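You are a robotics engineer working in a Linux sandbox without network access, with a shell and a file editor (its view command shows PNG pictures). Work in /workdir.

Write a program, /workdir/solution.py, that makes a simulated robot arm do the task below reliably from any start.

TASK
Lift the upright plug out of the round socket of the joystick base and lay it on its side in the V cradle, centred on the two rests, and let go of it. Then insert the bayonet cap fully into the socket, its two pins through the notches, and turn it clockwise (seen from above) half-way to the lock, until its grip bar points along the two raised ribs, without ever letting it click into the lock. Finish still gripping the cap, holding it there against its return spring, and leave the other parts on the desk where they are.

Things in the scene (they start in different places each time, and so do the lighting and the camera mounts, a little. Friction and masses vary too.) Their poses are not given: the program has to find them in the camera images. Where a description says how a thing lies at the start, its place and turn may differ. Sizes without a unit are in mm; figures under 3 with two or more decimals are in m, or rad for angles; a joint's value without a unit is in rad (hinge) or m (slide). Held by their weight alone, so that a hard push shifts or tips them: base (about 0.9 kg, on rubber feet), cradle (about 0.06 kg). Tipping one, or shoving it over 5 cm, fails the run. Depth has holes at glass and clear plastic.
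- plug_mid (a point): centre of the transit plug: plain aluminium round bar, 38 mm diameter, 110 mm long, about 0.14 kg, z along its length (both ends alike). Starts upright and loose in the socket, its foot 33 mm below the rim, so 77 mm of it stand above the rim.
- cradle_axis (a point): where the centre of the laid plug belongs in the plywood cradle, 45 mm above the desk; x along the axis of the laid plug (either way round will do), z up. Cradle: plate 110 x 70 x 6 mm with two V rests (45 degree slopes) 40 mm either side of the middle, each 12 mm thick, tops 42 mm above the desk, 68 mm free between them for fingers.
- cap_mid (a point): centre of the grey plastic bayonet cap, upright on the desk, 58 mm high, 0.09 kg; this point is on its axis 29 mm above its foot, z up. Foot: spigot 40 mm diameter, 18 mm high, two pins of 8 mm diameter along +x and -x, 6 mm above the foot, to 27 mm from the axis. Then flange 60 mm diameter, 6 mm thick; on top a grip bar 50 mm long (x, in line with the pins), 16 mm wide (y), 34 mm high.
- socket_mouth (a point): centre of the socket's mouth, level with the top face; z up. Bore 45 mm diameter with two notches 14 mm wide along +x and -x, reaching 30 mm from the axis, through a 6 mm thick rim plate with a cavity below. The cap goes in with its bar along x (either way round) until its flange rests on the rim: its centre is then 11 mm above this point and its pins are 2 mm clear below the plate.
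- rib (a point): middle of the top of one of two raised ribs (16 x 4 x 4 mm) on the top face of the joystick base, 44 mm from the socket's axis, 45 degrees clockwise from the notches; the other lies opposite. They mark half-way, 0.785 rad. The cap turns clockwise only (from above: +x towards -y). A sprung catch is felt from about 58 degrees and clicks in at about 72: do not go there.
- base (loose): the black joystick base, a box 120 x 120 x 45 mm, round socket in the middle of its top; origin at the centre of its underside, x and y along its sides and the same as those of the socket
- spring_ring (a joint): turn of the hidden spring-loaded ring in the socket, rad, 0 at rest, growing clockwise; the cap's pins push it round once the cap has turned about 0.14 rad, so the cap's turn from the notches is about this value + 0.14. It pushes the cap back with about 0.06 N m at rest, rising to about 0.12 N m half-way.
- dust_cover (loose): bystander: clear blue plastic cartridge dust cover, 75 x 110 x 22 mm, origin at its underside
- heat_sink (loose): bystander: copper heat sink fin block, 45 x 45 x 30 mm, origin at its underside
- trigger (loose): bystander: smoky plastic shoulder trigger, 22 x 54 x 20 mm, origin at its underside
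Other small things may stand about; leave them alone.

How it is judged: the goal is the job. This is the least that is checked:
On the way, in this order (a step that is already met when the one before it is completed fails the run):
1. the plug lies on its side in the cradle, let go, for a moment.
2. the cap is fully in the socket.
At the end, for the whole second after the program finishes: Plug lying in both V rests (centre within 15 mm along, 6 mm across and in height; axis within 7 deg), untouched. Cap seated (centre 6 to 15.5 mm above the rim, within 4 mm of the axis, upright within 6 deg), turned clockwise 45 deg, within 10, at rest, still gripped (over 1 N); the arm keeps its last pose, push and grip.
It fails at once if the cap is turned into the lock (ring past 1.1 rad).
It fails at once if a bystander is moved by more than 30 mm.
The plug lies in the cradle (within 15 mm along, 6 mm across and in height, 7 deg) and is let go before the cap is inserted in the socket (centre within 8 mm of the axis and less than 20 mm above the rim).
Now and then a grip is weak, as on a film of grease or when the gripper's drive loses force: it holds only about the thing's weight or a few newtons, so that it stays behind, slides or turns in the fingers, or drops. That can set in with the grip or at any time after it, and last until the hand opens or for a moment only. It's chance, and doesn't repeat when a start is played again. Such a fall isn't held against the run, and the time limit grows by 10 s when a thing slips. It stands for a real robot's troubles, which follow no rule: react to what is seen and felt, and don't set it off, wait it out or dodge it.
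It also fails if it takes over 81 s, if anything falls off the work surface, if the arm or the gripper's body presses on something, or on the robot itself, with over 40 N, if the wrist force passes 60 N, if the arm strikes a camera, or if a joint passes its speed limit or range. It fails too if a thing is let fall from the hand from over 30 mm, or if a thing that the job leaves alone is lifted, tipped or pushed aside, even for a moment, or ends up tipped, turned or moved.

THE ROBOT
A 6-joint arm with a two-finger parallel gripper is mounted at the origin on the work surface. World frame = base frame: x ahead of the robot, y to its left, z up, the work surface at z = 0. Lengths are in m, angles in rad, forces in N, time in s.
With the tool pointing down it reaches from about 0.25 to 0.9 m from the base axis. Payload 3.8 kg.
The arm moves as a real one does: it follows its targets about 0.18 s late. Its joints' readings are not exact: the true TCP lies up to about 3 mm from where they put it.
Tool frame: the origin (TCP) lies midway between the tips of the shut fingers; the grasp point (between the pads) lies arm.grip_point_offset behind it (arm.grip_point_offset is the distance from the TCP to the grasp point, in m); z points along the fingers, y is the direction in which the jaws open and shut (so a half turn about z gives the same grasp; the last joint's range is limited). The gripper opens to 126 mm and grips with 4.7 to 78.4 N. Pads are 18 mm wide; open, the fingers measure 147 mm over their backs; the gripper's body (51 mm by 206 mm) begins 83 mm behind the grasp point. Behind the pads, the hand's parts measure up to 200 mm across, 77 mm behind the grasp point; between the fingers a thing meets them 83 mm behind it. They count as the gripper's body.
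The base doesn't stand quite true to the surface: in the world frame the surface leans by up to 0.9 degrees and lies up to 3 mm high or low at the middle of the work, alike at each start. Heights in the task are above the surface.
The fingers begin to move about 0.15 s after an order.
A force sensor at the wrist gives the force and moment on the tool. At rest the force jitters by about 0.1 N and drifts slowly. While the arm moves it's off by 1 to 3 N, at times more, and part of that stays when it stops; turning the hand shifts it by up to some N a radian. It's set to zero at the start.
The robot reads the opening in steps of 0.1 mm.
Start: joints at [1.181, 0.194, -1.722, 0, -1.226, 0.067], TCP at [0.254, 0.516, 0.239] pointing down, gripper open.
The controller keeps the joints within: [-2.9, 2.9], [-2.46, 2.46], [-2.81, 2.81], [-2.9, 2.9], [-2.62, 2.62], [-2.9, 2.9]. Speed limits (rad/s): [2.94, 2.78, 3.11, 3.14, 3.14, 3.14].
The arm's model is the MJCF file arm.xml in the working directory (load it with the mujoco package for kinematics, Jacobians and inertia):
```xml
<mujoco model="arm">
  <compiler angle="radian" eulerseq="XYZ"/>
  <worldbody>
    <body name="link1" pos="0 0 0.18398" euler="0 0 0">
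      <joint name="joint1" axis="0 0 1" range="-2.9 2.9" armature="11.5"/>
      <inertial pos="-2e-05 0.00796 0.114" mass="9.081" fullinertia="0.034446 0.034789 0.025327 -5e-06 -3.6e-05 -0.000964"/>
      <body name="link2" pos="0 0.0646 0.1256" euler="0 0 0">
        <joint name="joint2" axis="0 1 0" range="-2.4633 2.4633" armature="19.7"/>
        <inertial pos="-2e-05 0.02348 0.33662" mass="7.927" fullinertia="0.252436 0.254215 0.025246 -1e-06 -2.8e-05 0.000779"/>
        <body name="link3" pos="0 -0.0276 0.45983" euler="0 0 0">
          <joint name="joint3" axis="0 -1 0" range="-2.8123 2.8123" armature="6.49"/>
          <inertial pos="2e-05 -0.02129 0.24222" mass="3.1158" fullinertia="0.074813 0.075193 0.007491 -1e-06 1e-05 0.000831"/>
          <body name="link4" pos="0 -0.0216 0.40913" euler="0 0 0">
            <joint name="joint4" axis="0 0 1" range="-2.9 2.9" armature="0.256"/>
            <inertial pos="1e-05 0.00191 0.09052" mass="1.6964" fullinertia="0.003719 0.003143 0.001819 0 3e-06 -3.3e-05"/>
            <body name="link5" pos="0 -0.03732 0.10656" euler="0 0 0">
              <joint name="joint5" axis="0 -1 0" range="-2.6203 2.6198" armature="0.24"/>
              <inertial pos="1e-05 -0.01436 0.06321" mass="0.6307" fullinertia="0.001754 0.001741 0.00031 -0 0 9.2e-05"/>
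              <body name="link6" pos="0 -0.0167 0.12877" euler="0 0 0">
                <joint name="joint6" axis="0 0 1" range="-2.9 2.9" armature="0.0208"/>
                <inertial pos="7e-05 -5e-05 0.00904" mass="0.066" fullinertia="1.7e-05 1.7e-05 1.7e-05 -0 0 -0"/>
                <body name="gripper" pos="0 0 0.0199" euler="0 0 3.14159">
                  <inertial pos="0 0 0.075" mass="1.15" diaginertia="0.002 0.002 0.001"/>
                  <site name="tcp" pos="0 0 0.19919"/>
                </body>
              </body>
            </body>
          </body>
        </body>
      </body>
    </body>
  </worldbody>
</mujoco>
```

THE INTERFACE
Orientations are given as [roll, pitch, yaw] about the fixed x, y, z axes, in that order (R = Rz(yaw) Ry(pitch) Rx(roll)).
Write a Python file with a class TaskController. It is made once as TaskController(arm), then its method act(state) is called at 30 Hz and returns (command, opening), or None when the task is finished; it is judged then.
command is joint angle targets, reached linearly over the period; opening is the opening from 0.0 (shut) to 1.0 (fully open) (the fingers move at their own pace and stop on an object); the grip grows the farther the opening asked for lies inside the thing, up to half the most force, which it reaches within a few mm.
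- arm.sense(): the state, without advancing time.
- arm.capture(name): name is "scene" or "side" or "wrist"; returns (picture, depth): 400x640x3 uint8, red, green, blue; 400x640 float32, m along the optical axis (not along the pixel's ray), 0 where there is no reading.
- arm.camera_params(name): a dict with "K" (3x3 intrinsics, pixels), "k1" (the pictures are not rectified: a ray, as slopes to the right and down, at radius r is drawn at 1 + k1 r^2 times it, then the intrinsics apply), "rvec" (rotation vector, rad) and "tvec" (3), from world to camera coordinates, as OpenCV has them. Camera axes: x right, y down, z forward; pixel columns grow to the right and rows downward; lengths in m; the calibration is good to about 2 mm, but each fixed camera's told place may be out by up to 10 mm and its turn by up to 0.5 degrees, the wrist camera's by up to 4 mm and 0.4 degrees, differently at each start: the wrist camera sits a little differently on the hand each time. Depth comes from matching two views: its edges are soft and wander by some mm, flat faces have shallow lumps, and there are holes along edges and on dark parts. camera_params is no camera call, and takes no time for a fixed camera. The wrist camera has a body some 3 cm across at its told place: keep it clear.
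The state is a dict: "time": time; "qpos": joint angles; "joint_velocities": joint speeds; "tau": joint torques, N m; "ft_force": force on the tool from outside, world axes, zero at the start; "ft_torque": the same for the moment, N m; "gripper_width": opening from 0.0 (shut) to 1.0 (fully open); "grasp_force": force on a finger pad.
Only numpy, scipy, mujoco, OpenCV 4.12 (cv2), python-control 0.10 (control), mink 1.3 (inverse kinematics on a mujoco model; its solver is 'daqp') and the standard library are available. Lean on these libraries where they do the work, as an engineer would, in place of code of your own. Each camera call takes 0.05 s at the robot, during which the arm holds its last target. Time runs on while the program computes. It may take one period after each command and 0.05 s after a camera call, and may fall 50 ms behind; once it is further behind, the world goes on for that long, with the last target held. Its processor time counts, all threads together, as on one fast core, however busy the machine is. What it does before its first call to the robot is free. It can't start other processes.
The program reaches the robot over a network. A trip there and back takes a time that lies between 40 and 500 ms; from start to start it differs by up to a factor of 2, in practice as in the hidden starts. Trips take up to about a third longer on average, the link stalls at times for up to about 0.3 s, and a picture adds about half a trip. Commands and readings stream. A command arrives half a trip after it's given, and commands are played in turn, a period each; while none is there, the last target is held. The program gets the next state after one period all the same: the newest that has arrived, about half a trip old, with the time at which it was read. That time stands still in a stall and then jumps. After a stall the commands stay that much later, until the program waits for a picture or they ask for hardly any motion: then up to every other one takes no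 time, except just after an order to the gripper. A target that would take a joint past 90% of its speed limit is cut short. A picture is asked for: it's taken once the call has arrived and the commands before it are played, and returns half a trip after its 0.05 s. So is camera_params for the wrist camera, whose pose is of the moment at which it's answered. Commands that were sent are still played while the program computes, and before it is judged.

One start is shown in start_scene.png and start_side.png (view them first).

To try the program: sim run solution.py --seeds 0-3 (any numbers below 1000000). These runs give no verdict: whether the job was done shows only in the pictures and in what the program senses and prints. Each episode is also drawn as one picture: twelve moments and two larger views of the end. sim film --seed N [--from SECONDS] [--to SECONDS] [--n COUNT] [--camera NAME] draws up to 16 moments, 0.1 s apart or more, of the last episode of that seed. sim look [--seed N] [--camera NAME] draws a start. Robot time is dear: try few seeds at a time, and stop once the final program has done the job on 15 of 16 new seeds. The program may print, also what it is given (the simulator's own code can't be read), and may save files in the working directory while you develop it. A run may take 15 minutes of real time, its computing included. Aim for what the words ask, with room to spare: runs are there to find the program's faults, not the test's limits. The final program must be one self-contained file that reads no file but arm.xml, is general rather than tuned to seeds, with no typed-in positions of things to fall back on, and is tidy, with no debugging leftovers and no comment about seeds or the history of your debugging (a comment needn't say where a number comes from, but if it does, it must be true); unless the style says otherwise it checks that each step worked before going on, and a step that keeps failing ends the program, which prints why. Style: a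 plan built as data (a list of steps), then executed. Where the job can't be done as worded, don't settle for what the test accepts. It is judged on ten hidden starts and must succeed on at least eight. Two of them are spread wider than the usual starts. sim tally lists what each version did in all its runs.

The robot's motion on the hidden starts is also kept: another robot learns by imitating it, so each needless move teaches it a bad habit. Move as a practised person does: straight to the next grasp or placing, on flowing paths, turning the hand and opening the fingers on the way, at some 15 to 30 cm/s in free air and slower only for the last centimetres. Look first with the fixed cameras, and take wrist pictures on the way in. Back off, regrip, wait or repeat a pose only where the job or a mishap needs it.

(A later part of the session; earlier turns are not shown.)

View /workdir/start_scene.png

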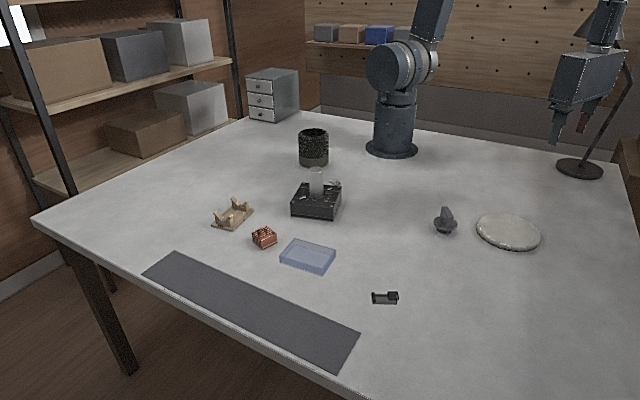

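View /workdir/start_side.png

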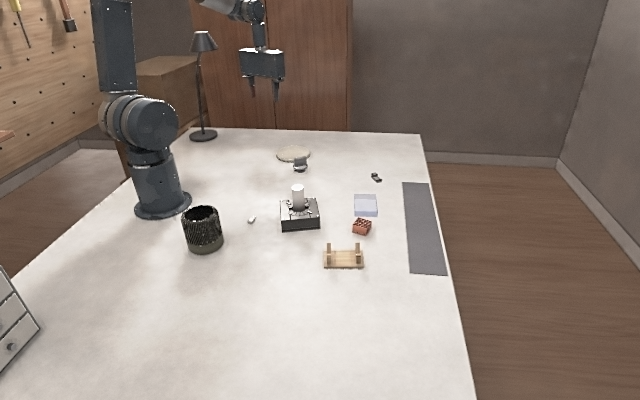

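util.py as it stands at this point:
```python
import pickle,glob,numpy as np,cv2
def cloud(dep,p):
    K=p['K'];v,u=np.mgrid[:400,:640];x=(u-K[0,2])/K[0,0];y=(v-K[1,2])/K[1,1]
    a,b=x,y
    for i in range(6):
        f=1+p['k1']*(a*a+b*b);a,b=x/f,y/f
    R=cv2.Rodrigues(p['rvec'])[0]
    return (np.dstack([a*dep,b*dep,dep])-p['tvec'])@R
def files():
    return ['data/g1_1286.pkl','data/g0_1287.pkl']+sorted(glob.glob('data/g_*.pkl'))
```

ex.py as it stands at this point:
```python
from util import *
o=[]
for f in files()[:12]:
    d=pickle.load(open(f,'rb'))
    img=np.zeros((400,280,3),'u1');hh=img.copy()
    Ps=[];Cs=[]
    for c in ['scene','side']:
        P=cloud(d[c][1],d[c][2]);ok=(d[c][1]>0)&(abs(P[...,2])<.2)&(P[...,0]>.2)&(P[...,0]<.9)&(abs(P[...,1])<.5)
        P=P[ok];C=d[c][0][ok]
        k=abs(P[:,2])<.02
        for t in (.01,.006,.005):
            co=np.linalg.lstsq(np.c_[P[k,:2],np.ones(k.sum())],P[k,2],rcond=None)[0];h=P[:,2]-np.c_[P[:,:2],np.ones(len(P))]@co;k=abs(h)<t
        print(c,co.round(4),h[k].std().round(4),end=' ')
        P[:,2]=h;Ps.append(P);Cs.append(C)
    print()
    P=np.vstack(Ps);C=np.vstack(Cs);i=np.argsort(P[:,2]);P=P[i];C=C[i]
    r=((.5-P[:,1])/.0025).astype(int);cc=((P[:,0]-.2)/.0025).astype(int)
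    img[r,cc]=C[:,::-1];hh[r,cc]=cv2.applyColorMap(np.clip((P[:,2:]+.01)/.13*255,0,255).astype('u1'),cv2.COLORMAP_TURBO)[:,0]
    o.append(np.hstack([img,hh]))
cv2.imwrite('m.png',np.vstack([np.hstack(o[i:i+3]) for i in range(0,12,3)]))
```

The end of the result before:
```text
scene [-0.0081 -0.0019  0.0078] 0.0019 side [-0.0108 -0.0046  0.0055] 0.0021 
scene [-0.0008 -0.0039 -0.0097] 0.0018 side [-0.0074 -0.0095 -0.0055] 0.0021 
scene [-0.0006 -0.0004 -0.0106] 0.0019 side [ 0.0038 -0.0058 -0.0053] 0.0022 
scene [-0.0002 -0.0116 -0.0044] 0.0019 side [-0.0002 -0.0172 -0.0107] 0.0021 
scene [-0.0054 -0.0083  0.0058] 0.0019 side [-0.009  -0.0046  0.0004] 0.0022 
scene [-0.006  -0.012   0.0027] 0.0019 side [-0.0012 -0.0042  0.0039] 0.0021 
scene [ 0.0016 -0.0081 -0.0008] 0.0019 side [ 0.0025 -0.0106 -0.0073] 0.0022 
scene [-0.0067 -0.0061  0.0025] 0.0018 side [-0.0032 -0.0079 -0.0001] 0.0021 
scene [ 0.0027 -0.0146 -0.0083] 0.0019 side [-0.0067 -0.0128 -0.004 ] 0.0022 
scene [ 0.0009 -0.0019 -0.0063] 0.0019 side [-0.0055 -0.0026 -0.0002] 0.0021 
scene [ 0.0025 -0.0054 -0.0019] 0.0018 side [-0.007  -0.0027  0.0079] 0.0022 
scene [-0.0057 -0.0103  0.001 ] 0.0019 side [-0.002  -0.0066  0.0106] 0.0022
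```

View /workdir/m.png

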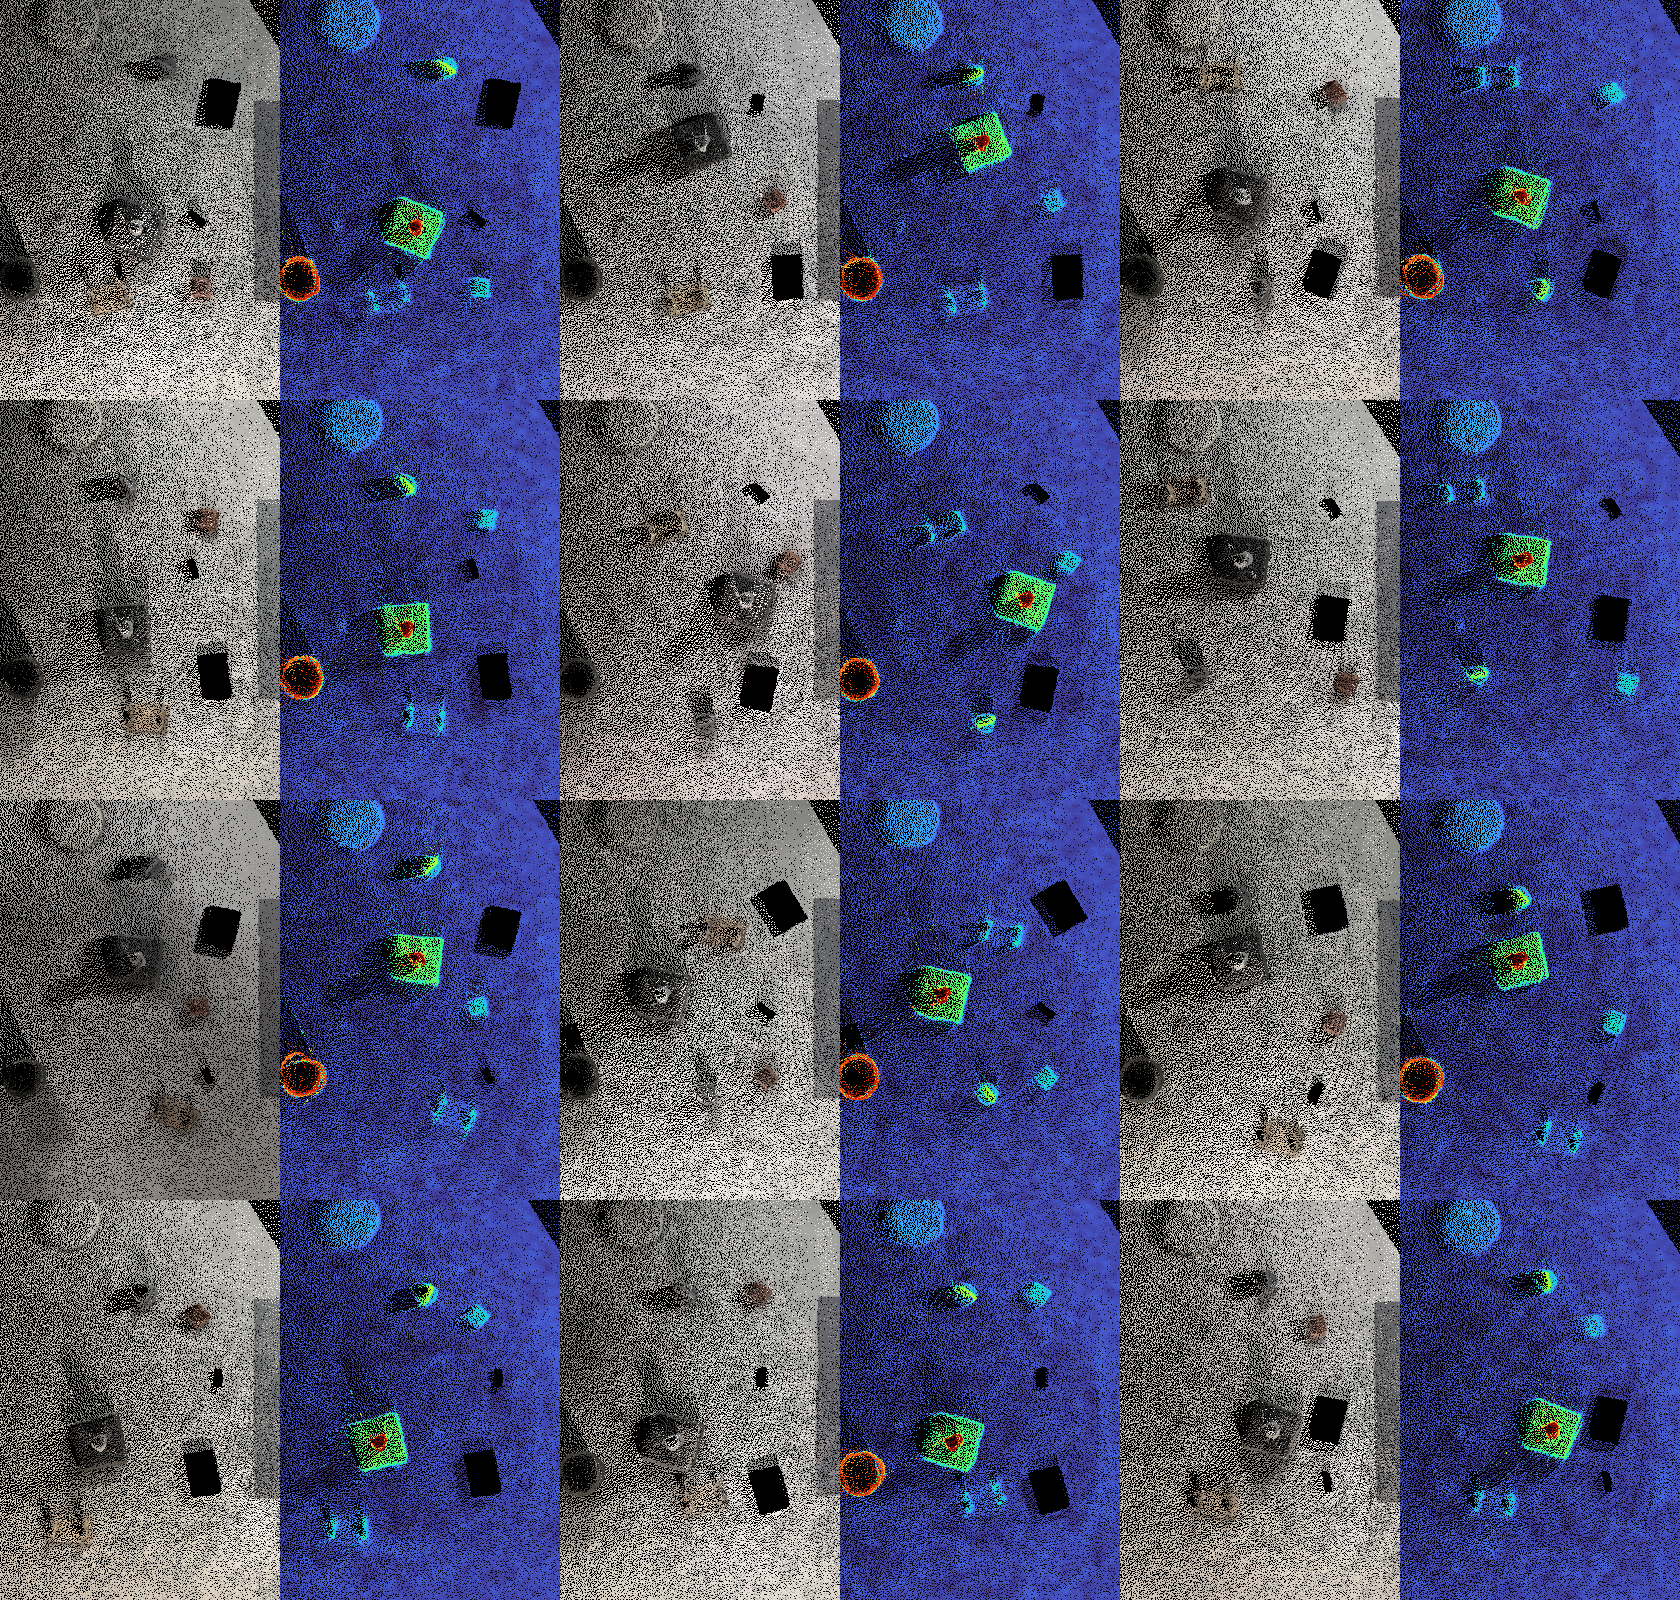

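```bash
cd /workdir; cat > expl.py <<'E'
import numpy as np, pickle, os, mujoco, mink, time, cv2
from scipy.spatial.transform import Rotation as Rot, Slerp
def cloud(dep,p):
    K=p['K'];v,u=np.mgrid[:400,:640];x=(u-K[0,2])/K[0,0];y=(v-K[1,2])/K[1,1]
    f=1+p['k1']*(x*x+y*y);a,b=x/f,y/f
    R=cv2.Rodrigues(p['rvec'])[0]
    return (np.dstack([a*dep,b*dep,dep])-p['tvec'])@R
def ori(az,tilt=0): return Rot.from_euler('z',az)*Rot.from_euler('y',-tilt)*Rot.from_euler('x',np.pi)
class TaskController:
    def __init__(s, arm):
        s.m=mujoco.MjModel.from_xml_path('arm.xml');s.c=mink.Configuration(s.m)
        s.t=mink.FrameTask('tcp','site',1,.3,lm_damping=1e-3)
        s.arm=arm;s.q=arm.sense()['qpos'].copy();s.g=s.run();s.log=[];s.pics=[];s.o=1.
    def fk(s):
        s.c.update(s.q);T=s.c.get_transform_frame_to_world('tcp','site');return T.translation(),Rot.from_matrix(T.rotation().as_matrix())
    def move(s,p,R,T):
        p0,R0=s.fk();sl=Slerp([0,1],Rot.concatenate([R0,R]));n=int(T*30)
        for i in range(1,n+1):
            u=i/n;u=u**3*(10-15*u+6*u*u)
            s.t.set_target(mink.SE3.from_rotation_and_translation(mink.SO3.from_matrix(sl(min(u,1)).as_matrix()),p0+(np.array(p)-p0)*u))
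            for k in range(3): s.c.integrate_inplace(mink.solve_ik(s.c,[s.t],1,'daqp',1e-6),1)
            s.q=s.c.q.copy();yield
    def wait(s,T):
        for i in range(int(T*30)):yield
    def pic(s):
        yield from s.wait(.5)
        s.pics.append(s.arm.capture('wrist')+(s.arm.camera_params('wrist'),s.arm.sense()))
    def run(s):
        im,d=s.arm.capture('scene');P=cloud(d,s.arm.camera_params('scene'))
        k=(d>0)&(P[...,0]>.38)&(P[...,0]<.8)&(abs(P[...,1])<.2)&(P[...,2]>.08)&(P[...,2]<.13)
        b=np.median(P[k],0);b[0]-=.012;b[1]-=.005;print(b)
        yield from s.pic()
        for o in (.6,.3,.12):
            s.o=o;yield from s.wait(.6);yield from s.pic()
        s.o=1
        yield from s.move([.55,.25,.12],ori(0),2);yield from s.pic()
        yield from s.move([b[0],b[1],.16],ori(0),2);yield from s.pic()
        yield from s.move([b[0],b[1]+.09,.16],ori(-np.pi/2,.8),2);yield from s.pic()
        yield from s.move([b[0],b[1]-.1,.2],ori(0,0),2)
        yield from s.move([.55,-.18,.15],ori(0,-.7),2);yield from s.pic()
        yield from s.move([.52,-.27,.12],ori(0),2);yield from s.pic()
        pickle.dump((s.pics,s.log),open(f'/workdir/data/e_{os.getpid()}.pkl','wb'));print(os.getpid())
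    def act(s,st):
        try: next(s.g)
        except StopIteration: return None
        s.log.append((st,s.q.copy(),s.o));return s.q,s.o
E
sim run expl.py --seeds 0-1; ls data
```

```text
seed 0: ran (22.47 s)
  peaks (forces smoothed over 0.04 s; joint_speed as a share of its limit): {'wrist_N': 1.29, 'joint_speed': 0.89}
  printed:
    [ 0.53400359 -0.06623722  0.10466752]
    2631
seed 1: ran (23.85 s)
  peaks (forces smoothed over 0.04 s; joint_speed as a share of its limit): {'wrist_N': 1.37, 'joint_speed': 0.76}
  printed:
    [0.55213846 0.1455618  0.10160697]
    2632
seed 0 drawn, picture: /workdir/pics/film_16_0.png
seed 1 drawn, picture: /workdir/pics/film_16_1.png
2 run
e_2631.pkl
e_2632.pkl
g0_1287.pkl
g1_1286.pkl
g_1565.pkl
g_1566.pkl
g_1568.pkl
g_1569.pkl
g_1902.pkl
g_1903.pkl
g_1908.pkl
g_1909.pkl
g_2238.pkl
g_2241.pkl
g_2244.pkl
g_2247.pkl
```

```bash
cd /workdir; cat > ex.py <<'E'
from util import *
import mujoco
m=mujoco.MjModel.from_xml_path('arm.xml');D=mujoco.MjData(m)
def fk(q):
    D.qpos[:]=q;mujoco.mj_forward(m,D);return D.site_xmat[0].reshape(3,3).copy(),D.site_xpos[0].copy()
np.set_printoptions(precision=4,suppress=True,linewidth=150)
o=[]
pics,log=pickle.load(open('data/e_2631.pkl','rb'))
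for im,dep,p,st in pics:
    Rt,pt=fk(st['qpos']);R=cv2.Rodrigues(p['rvec'])[0];C=-R.T@p['tvec'];print(Rt.T@(C-pt),st['gripper_width'],st['ft_force'],st['ft_torque'],st['qpos'])
for im,dep,p,st in pics[4:]+pics[3:4]:
    P=cloud(dep,p);h=cv2.applyColorMap(np.clip((P[...,2]+.02)/.14*255,0,255).astype('u1'),cv2.COLORMAP_TURBO);h[dep==0]=0
    o.append(np.hstack([im[...,::-1],h])[:330])
cv2.imwrite('m.png',np.vstack(o))
for st,q,o in log[:190:4]:
    print(round(st['time'],3),o,round(st['gripper_width'],3),fk(q)[1],fk(st['qpos'])[1]-fk(q)[1],st['ft_force'])
E
python ex.py
```

View /workdir/m.png

```text
[ 0.0701  0.0005 -0.1788] 0.999912809131262 [-0.0362 -0.2464  0.1449] [ 0.0004  0.0052 -0.0009] [ 1.1812  0.1942 -1.7238  0.0001 -1.2257  0.0672]
[ 0.07    0.0005 -0.1788] 0.59962745719721 [ 0.177   0.0869 -0.0611] [-0.0005 -0.007   0.0029] [ 1.1812  0.1942 -1.7238  0.0001 -1.2257  0.0672]
[ 0.0701  0.0005 -0.1788] 0.300214013950539 [ 0.1598  0.1526 -0.2063] [0.0032 0.0031 0.0006] [ 1.1812  0.1942 -1.7238  0.0001 -1.2257  0.0671]
[ 0.0701  0.0004 -0.1788] 0.12008560558021561 [-0.0174 -0.0203  0.0216] [ 0.0055 -0.0087 -0.0057] [ 1.1812  0.1942 -1.7238  0.0001 -1.2257  0.0672]
[ 0.07    0.0005 -0.1788] 0.999912809131262 [ 6.8456 -5.3427 -0.1623] [-0.1998 -0.2355 -0.0772] [ 0.4908  0.3653 -1.7593  0.     -1.0171  0.4906]
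[ 0.07    0.0005 -0.1787] 0.999912809131262 [ 6.6461 -5.9527 -0.3052] [-0.2002 -0.2288 -0.0764] [-0.0514  0.1913 -1.8927  0.     -1.0576 -0.0516]
[ 0.0701  0.0005 -0.1787] 0.999912809131262 [  0.2953 -14.171    6.0545] [ 0.2657 -0.0531 -0.128 ] [ 0.5167  0.44   -1.8729 -0.6926 -1.3593  2.427 ]
[ 0.0701  0.0005 -0.1788] 0.999912809131262 [ 4.0685 -5.8968 -5.1687] [-0.2165 -0.8787  0.0922] [-0.1803  0.7885 -1.2302 -0.1192 -1.8131 -0.1673]
[ 0.0701  0.0005 -0.1788] 0.999912809131262 [ 6.7636 -5.8383 -0.0806] [-0.2077 -0.2436 -0.0821] [-0.4129  0.331  -1.8059 -0.0002 -1.0047 -0.4129]
0.0 1.0 1.0 [0.2533 0.5153 0.2374] [0. 0. 0.] [0. 0. 0.]
0.267 1.0 1.0 [0.2533 0.5153 0.2374] [-0. -0. -0.] [-0.0223 -0.118  -0.0362]
0.408 1.0 1.0 [0.2533 0.5153 0.2374] [-0. -0. -0.] [-0.2497 -0.1303  0.0468]
0.542 1.0 1.0 [0.2533 0.5153 0.2374] [-0. -0. -0.] [-0.0337  0.0593 -0.0056]
0.983 0.6 1.0 [0.2533 0.5153 0.2374] [-0. -0. -0.] [0.0093 0.0249 0.0138]
1.117 0.6 1.0 [0.2533 0.5153 0.2374] [-0. -0. -0.] [-0.0854  0.2083 -0.0417]
1.25 0.6 0.951 [0.2533 0.5153 0.2374] [-0. -0. -0.] [-0.0492  0.0123 -0.1445]
1.375 0.6 0.749 [0.2533 0.5153 0.2374] [-0. -0. -0.] [ 0.2017 -0.0801  0.0079]
1.508 0.6 0.611 [0.2533 0.5153 0.2374] [-0. -0. -0.] [ 0.2075  0.1089 -0.1133]
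1.65 0.6 0.6 [0.2533 0.5153 0.2374] [-0.     -0.     -0.0001] [0.0354 0.2744 0.016 ]
1.783 0.6 0.6 [0.2533 0.5153 0.2374] [-0. -0. -0.] [-0.3829  0.0043 -0.1966]
1.917 0.6 0.6 [0.2533 0.5153 0.2374] [-0. -0. -0.] [ 0.1033 -0.0939  0.0635]
2.05 0.3 0.6 [0.2533 0.5153 0.2374] [-0. -0. -0.] [ 0.0089 -0.1832 -0.2548]
2.467 0.3 0.6 [0.2533 0.5153 0.2374] [-0. -0. -0.] [ 0.1809  0.1502 -0.0618]
2.6 0.3 0.593 [0.2533 0.5153 0.2374] [-0. -0. -0.] [0.0214 0.1488 0.054 ]
2.742 0.3 0.392 [0.2533 0.5153 0.2374] [-0.  0. -0.] [ 0.0522 -0.0489 -0.1597]
2.867 0.3 0.307 [0.2533 0.5153 0.2374] [-0. -0. -0.] [-0.1127  0.0523  0.0406]
3.008 0.3 0.3 [0.2533 0.5153 0.2374] [-0. -0. -0.] [0.1772 0.0848 0.1577]
3.133 0.3 0.3 [0.2533 0.5153 0.2374] [-0. -0. -0.] [-0.0395  0.1941 -0.2459]
3.267 0.3 0.3 [0.2533 0.5153 0.2374] [-0.     -0.     -0.0001] [ 0.2329  0.1928 -0.0218]
3.4 0.3 0.3 [0.2533 0.5153 0.2374] [-0. -0. -0.] [ 0.1596  0.0752 -0.0777]
3.825 0.12 0.3 [0.2533 0.5153 0.2374] [-0. -0. -0.] [-0.2079  0.0298 -0.0783]
3.95 0.12 0.3 [0.2533 0.5153 0.2374] [-0. -0. -0.] [ 0.1538  0.1168 -0.0938]
4.1 0.12 0.161 [0.2533 0.5153 0.2374] [-0. -0. -0.] [ 0.0267 -0.0725 -0.0587]
4.233 0.12 0.122 [0.2533 0.5153 0.2374] [-0. -0. -0.] [ 0.233   0.0185 -0.1378]
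4.367 0.12 0.12 [0.2533 0.5153 0.2374] [-0.  0. -0.] [ 0.1682  0.1819 -0.0919]
4.492 0.12 0.12 [0.2533 0.5153 0.2374] [-0.  0. -0.] [-0.029   0.1831 -0.2975]
4.633 0.12 0.12 [0.2533 0.5153 0.2374] [-0. -0. -0.] [ 0.1749  0.2597 -0.02  ]
4.758 0.12 0.12 [0.2533 0.5153 0.2374] [ 0. -0. -0.] [ 0.1166  0.1081 -0.2314]
5.2 1 0.12 [0.2537 0.515  0.2373] [-0.0004  0.0003  0.0001] [-0.0577  0.1491 -0.2596]
5.333 1 0.12 [0.2572 0.5118 0.2359] [-0.0039  0.0035  0.0015] [ 0.0558 -0.0095  0.1701]
5.458 1 0.192 [0.2669 0.5031 0.232 ] [-0.0136  0.0122  0.0054] [ 0.0018 -0.182  -0.0374]
5.592 1 0.415 [0.284  0.4879 0.2253] [-0.0292  0.0262  0.0118] [-1.392   1.1083  0.3539]
5.725 1 0.652 [0.3084 0.466  0.2156] [-0.0456  0.041   0.0181] [ 0.7918 -0.4445  1.2007]
5.867 1 0.905 [0.3391 0.4386 0.2035] [-0.0599  0.0536  0.0236] [ 0.6671 -1.0402  0.4102]
5.992 1 0.993 [0.374  0.4074 0.1897] [-0.0741  0.0664  0.0294] [2.5038 1.3916 0.7953]
6.125 1 1.0 [0.4109 0.3744 0.175 ] [-0.0829  0.0747  0.0333] [1.3253 0.4075 0.1129]
6.25 1 1.0 [0.4472 0.342  0.1607] [-0.088   0.0802  0.0386] [ 1.1182 -1.6006  0.9632]
6.392 1 1.0 [0.4802 0.3124 0.1476] [-0.0827  0.0764  0.0389] [ 3.5888 -2.1497 -0.4061]
6.533 1 1.0 [0.5079 0.2876 0.1366] [-0.0726  0.0662  0.034 ] [ 2.755  -4.4136  0.4679]
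6.667 1 1.0 [0.5288 0.269  0.1284] [-0.063   0.0516  0.0256] [ 7.567  -4.4624 -0.857 ]
6.8 1 1.0 [0.5421 0.2571 0.1231] [-0.0473  0.037   0.0191] [ 5.623  -5.3988 -0.8957]
6.933 1 1.0 [0.5485 0.2513 0.1206] [-0.0306  0.0221  0.0128] [ 6.5687 -5.1679  0.8862]
7.067 1 1.0 [0.55 0.25 0.12] [-0.0157  0.0095  0.0069] [ 6.1604 -6.0668  0.4543]
7.2 1 1.0 [0.55 0.25 0.12] [-0.0056  0.003   0.0028] [ 6.6931 -5.6362 -0.2041]
7.333 1 1.0 [0.55 0.25 0.12] [-0.0019  0.0008  0.0007] [ 6.7864 -6.3369 -0.5804]
7.467 1 1.0 [0.55 0.25 0.12] [-0.001   0.0005  0.0003] [ 6.5748 -6.2667 -0.3141]
7.592 1 1.0 [0.55 0.25 0.12] [-0.0006  0.0005  0.0003] [ 6.8008 -5.9505 -0.2771]
```

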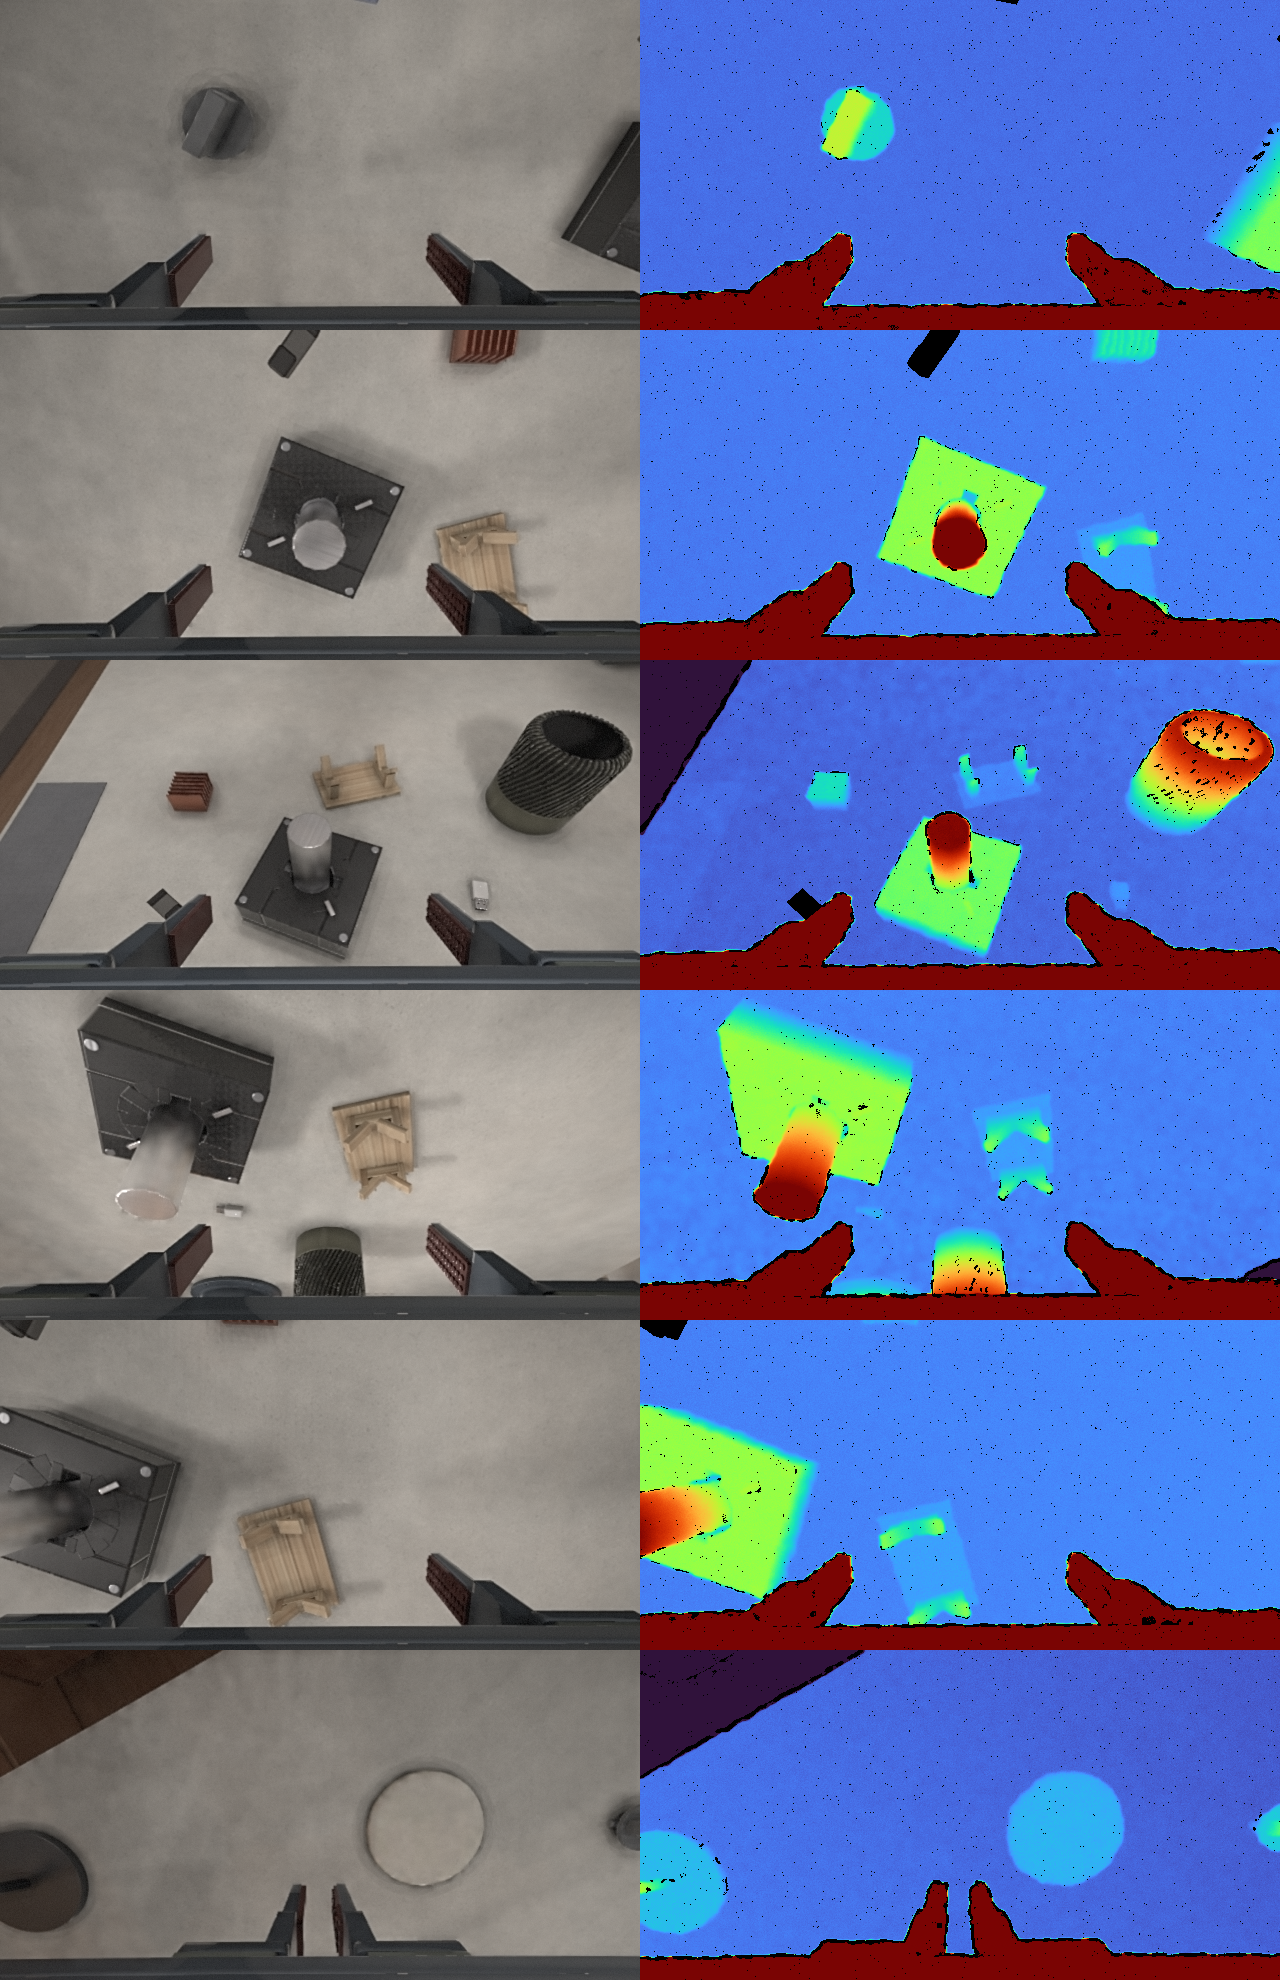

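```bash
cd /workdir; cat >> util.py <<'E'
import mujoco
m=mujoco.MjModel.from_xml_path('arm.xml');D=mujoco.MjData(m)
def fk(q):
    D.qpos[:]=q;mujoco.mj_forward(m,D);return D.site_xmat[0].reshape(3,3).copy(),D.site_xpos[0].copy()
np.set_printoptions(precision=4,suppress=True,linewidth=150)
E
cat > ex.py <<'E'
from util import *
rows=[]
for f in ['data/e_2631.pkl','data/e_2632.pkl']:
  pics,log=pickle.load(open(f,'rb'))
  for im,dep,p,st in pics:
    Rt,pt=fk(st['qpos']);P=cloud(dep,p)[(dep>.2)&(dep<.6)];k=abs(P[:,2])<.015
    for t in (.006,.003,.002):
        A=np.c_[P[:,:2]-[.55,0],np.ones(len(P))];co=np.linalg.lstsq(A[k],P[k,2],rcond=None)[0];h=P[:,2]-A@co;k=abs(h)<t
    T=(cloud(dep,p)[(dep>0)]-pt)@Rt*1000
    out=[]
    for sg in (1,-1):
        w=st['gripper_width']*63
        F=T[(T[:,2]>-45)&(T[:,2]<8)&(abs(T[:,0])<25)&(abs(T[:,1]*sg-w-5)<15)&(T[:,1]*sg>0)]
        inner=F[(abs(F[:,0])<4)&(F[:,2]<-8)&(F[:,2]>-30)]
        out+= [np.median(inner[:,1])-sg*w,np.percentile(F[F[:,2]>-25,0],80),np.percentile(F[:,2],97)]
    print(co,h[k].std().round(4),np.round(out,1), np.percentile(h[(h>.038)&(h<.05)],50) if (abs(h-.045)<.005).any() else 0)
  for i in (0,1,2):
    im,dep,p,st=pics[i];Rt,pt=fk(st['qpos']);T=(cloud(dep,p)[(dep>0)]-pt)@Rt*1000;C=im[dep>0][:,::-1].astype(int)*3
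    k=(T[:,2]<15)&(T[:,2]>-125)&(abs(T[:,0])<45)&(abs(T[:,1])<110);T=T[k];C=C[k].clip(0,255)
    a=np.full((420,660+270,3),255,'u1')
    a[((T[:,2]+125)*3).astype(int),((T[:,1]+110)*3).astype(int)]=C
    a[((T[:,2]+125)*3).astype(int),660+((T[:,0]+45)*3).astype(int)]=C
    a[375,:]=(0,0,255);a[:,330]=(0,0,255);a[:,660+135]=(0,0,255);a[:,660+135+27]=(0,255,0);a[:,660+135-27]=(0,255,0)
    rows.append(a)
cv2.imwrite('m.png',np.hstack([np.vstack(rows[:3]),np.vstack(rows[3:])]))
E
python ex.py 2>/dev/null
```

View /workdir/m.png

```text
[-0.0086 -0.0022 -0.0039] 0.0008 [ 1.8  6.3 -3.6  1.6  5.8 -2.3] 0.04221910383913962
[-0.0085 -0.0022 -0.0039] 0.0008 [ 2.1  5.7 -2.1  1.4  5.8 -2.8] 0.041717141197847696
[-0.0085 -0.0022 -0.0039] 0.0008 [ 1.4  6.4  0.2  1.9  6.1 -1.5] 0.04152271028039726
[-0.0085 -0.0022 -0.0039] 0.0008 [ 1.4  6.2 -0.1  0.6  6.4 -0. ] 0.041230550983667666
[-0.0011  0.     -0.0016] 0.0007 [ 1.5  6.2 -3.3  1.8  5.7 -2.4] 0.04459957711147892
[ 0.0005 -0.0024  0.0013] 0.0007 [ 1.5  6.1 -3.1  1.6  5.8 -2.7] 0.04498874819063032
[-0.0036 -0.0025 -0.0031] 0.0008 [ 1.5  6.3 -3.2  1.9  5.6 -3.3] 0.044765775500297665
[0.0002 0.0013 0.0031] 0.0008 [ 1.6  6.1 -3.3  1.8  5.7 -2.9] 0.044934841550500024
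[ 0.0003 -0.004   0.0023] 0.0007 [ 1.8  6.4 -3.8  1.9  5.7 -3.9] 0.04489346694038257
[-0.0052 -0.0044 -0.0045] 0.0008 [-1.7  6.  -1.9 -2.6  5.9 -2.9] 0.04400987117004181
[-0.0052 -0.0045 -0.0044] 0.0008 [-1.8  6.3 -0.7 -2.4  6.4 -1. ] 0.04427504668270575
[-0.0051 -0.0044 -0.0045] 0.0008 [-2.9  6.3 -2.3 -2.4  6.3 -2. ] 0.044414519649044866
[-0.0051 -0.0043 -0.0045] 0.0008 [-2.1  6.2 -1.  -2.6  6.6  0.3] 0.044165385127849364
[-0.0014 -0.0039 -0.0027] 0.0007 [-1.9  5.7  3.8 -2.6  6.  -2.3] 0.045241328482849105
[-0.0008 -0.0044 -0.0021] 0.0008 [-1.7  5.8 -1.5 -2.5  6.1 -2.9] 0.045252579934273
[-0.0061 -0.0032 -0.0056] 0.0009 [-1.9  6.1 -1.9 -2.4  6.1 -2.6] 0.04489841915785766
[-0.0001 -0.0018  0.0006] 0.0008 [-1.7  6.1 -1.5 -2.5  6.3 -3.3] 0.042500272486630575
[ 0.0002 -0.0081 -0.0009] 0.0007 [-1.7  5.9 -2.3 -2.4  5.9 -2.4] 0.040395338075911766
```

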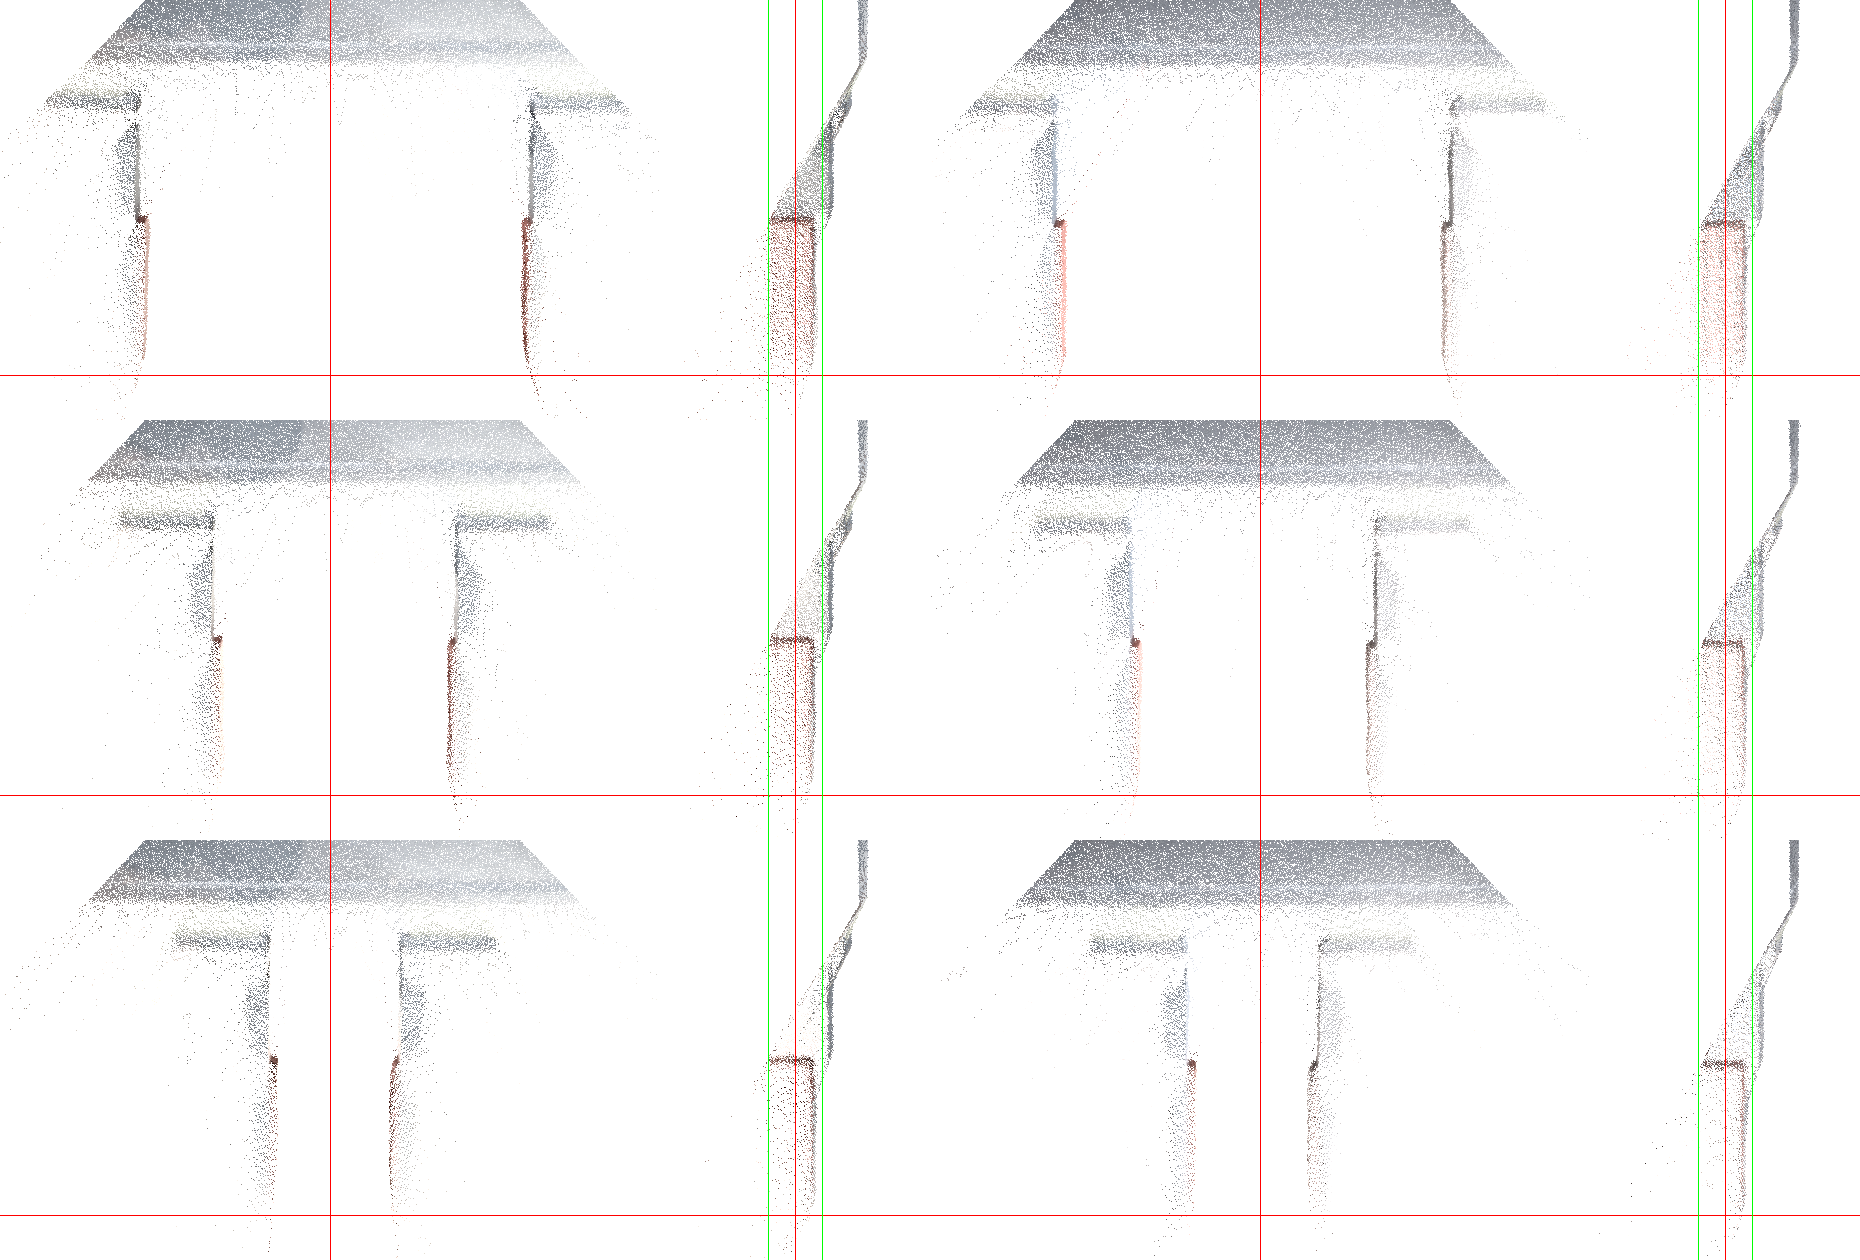

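```bash
cd /workdir; cat > ex.py <<'E'
from util import *
import mink,time
pics,log=pickle.load(open('data/e_2631.pkl','rb'))
z=lambda a:cv2.resize(a[...,::-1],(520,520),interpolation=cv2.INTER_CUBIC)
o=[z(pics[7][0][90:220,310:440]),z(pics[6][0][50:180,290:420]),z(pics[8][0][175:305,225:355])]
o2=[z(pics[5][0][100:270,235:405]),z(pics[4][0][60:190,150:280]),z(pics[7][0][10:200,80:270])]
cv2.imwrite('m.png',cv2.convertScaleAbs(np.vstack([np.hstack(o),np.hstack(o2)]),alpha=1.4))
c=mink.Configuration(m);t=mink.FrameTask('tcp','site',1,.3);c.update(log[0][1]);t.set_target_from_configuration(c);lim=[mink.ConfigurationLimit(m)]
t0=time.time()
for i in range(1000): c.integrate_inplace(mink.solve_ik(c,[t],1,'daqp',1e-6,limits=lim),1)
print(time.time()-t0)
o=[]
for f in files()[:12]:
    d=pickle.load(open(f,'rb'));r=[]
    for cam in ['scene','side']:
        im=d[cam][0].astype('f4');P=cloud(d[cam][1],d[cam][2]);k=(abs(P[...,2])<.02)&(P[...,0]>.3)&(P[...,0]<.8)&(abs(P[...,1])<.4)
        w=np.median(im[k],0);n=im/w;hsv=cv2.cvtColor(n.astype('f4'),cv2.COLOR_RGB2HSV)
        a=(n*150).clip(0,255).astype('u1')[...,::-1].copy()
        a[(hsv[...,0]>22)&(hsv[...,0]<55)&(hsv[...,1]>.17)&(hsv[...,2]>.35)]=(0,255,0)
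        r.append(a[130:320,150:560] if cam=='scene' else a[130:320,200:420])
    o.append(np.hstack(r))
cv2.imwrite('m2.png',np.vstack([np.hstack(o[i:i+2]) for i in range(0,12,2)]))
E
python ex.py
```

View /workdir/m.png

View /workdir/m2.png

```text
0.04759836196899414
```

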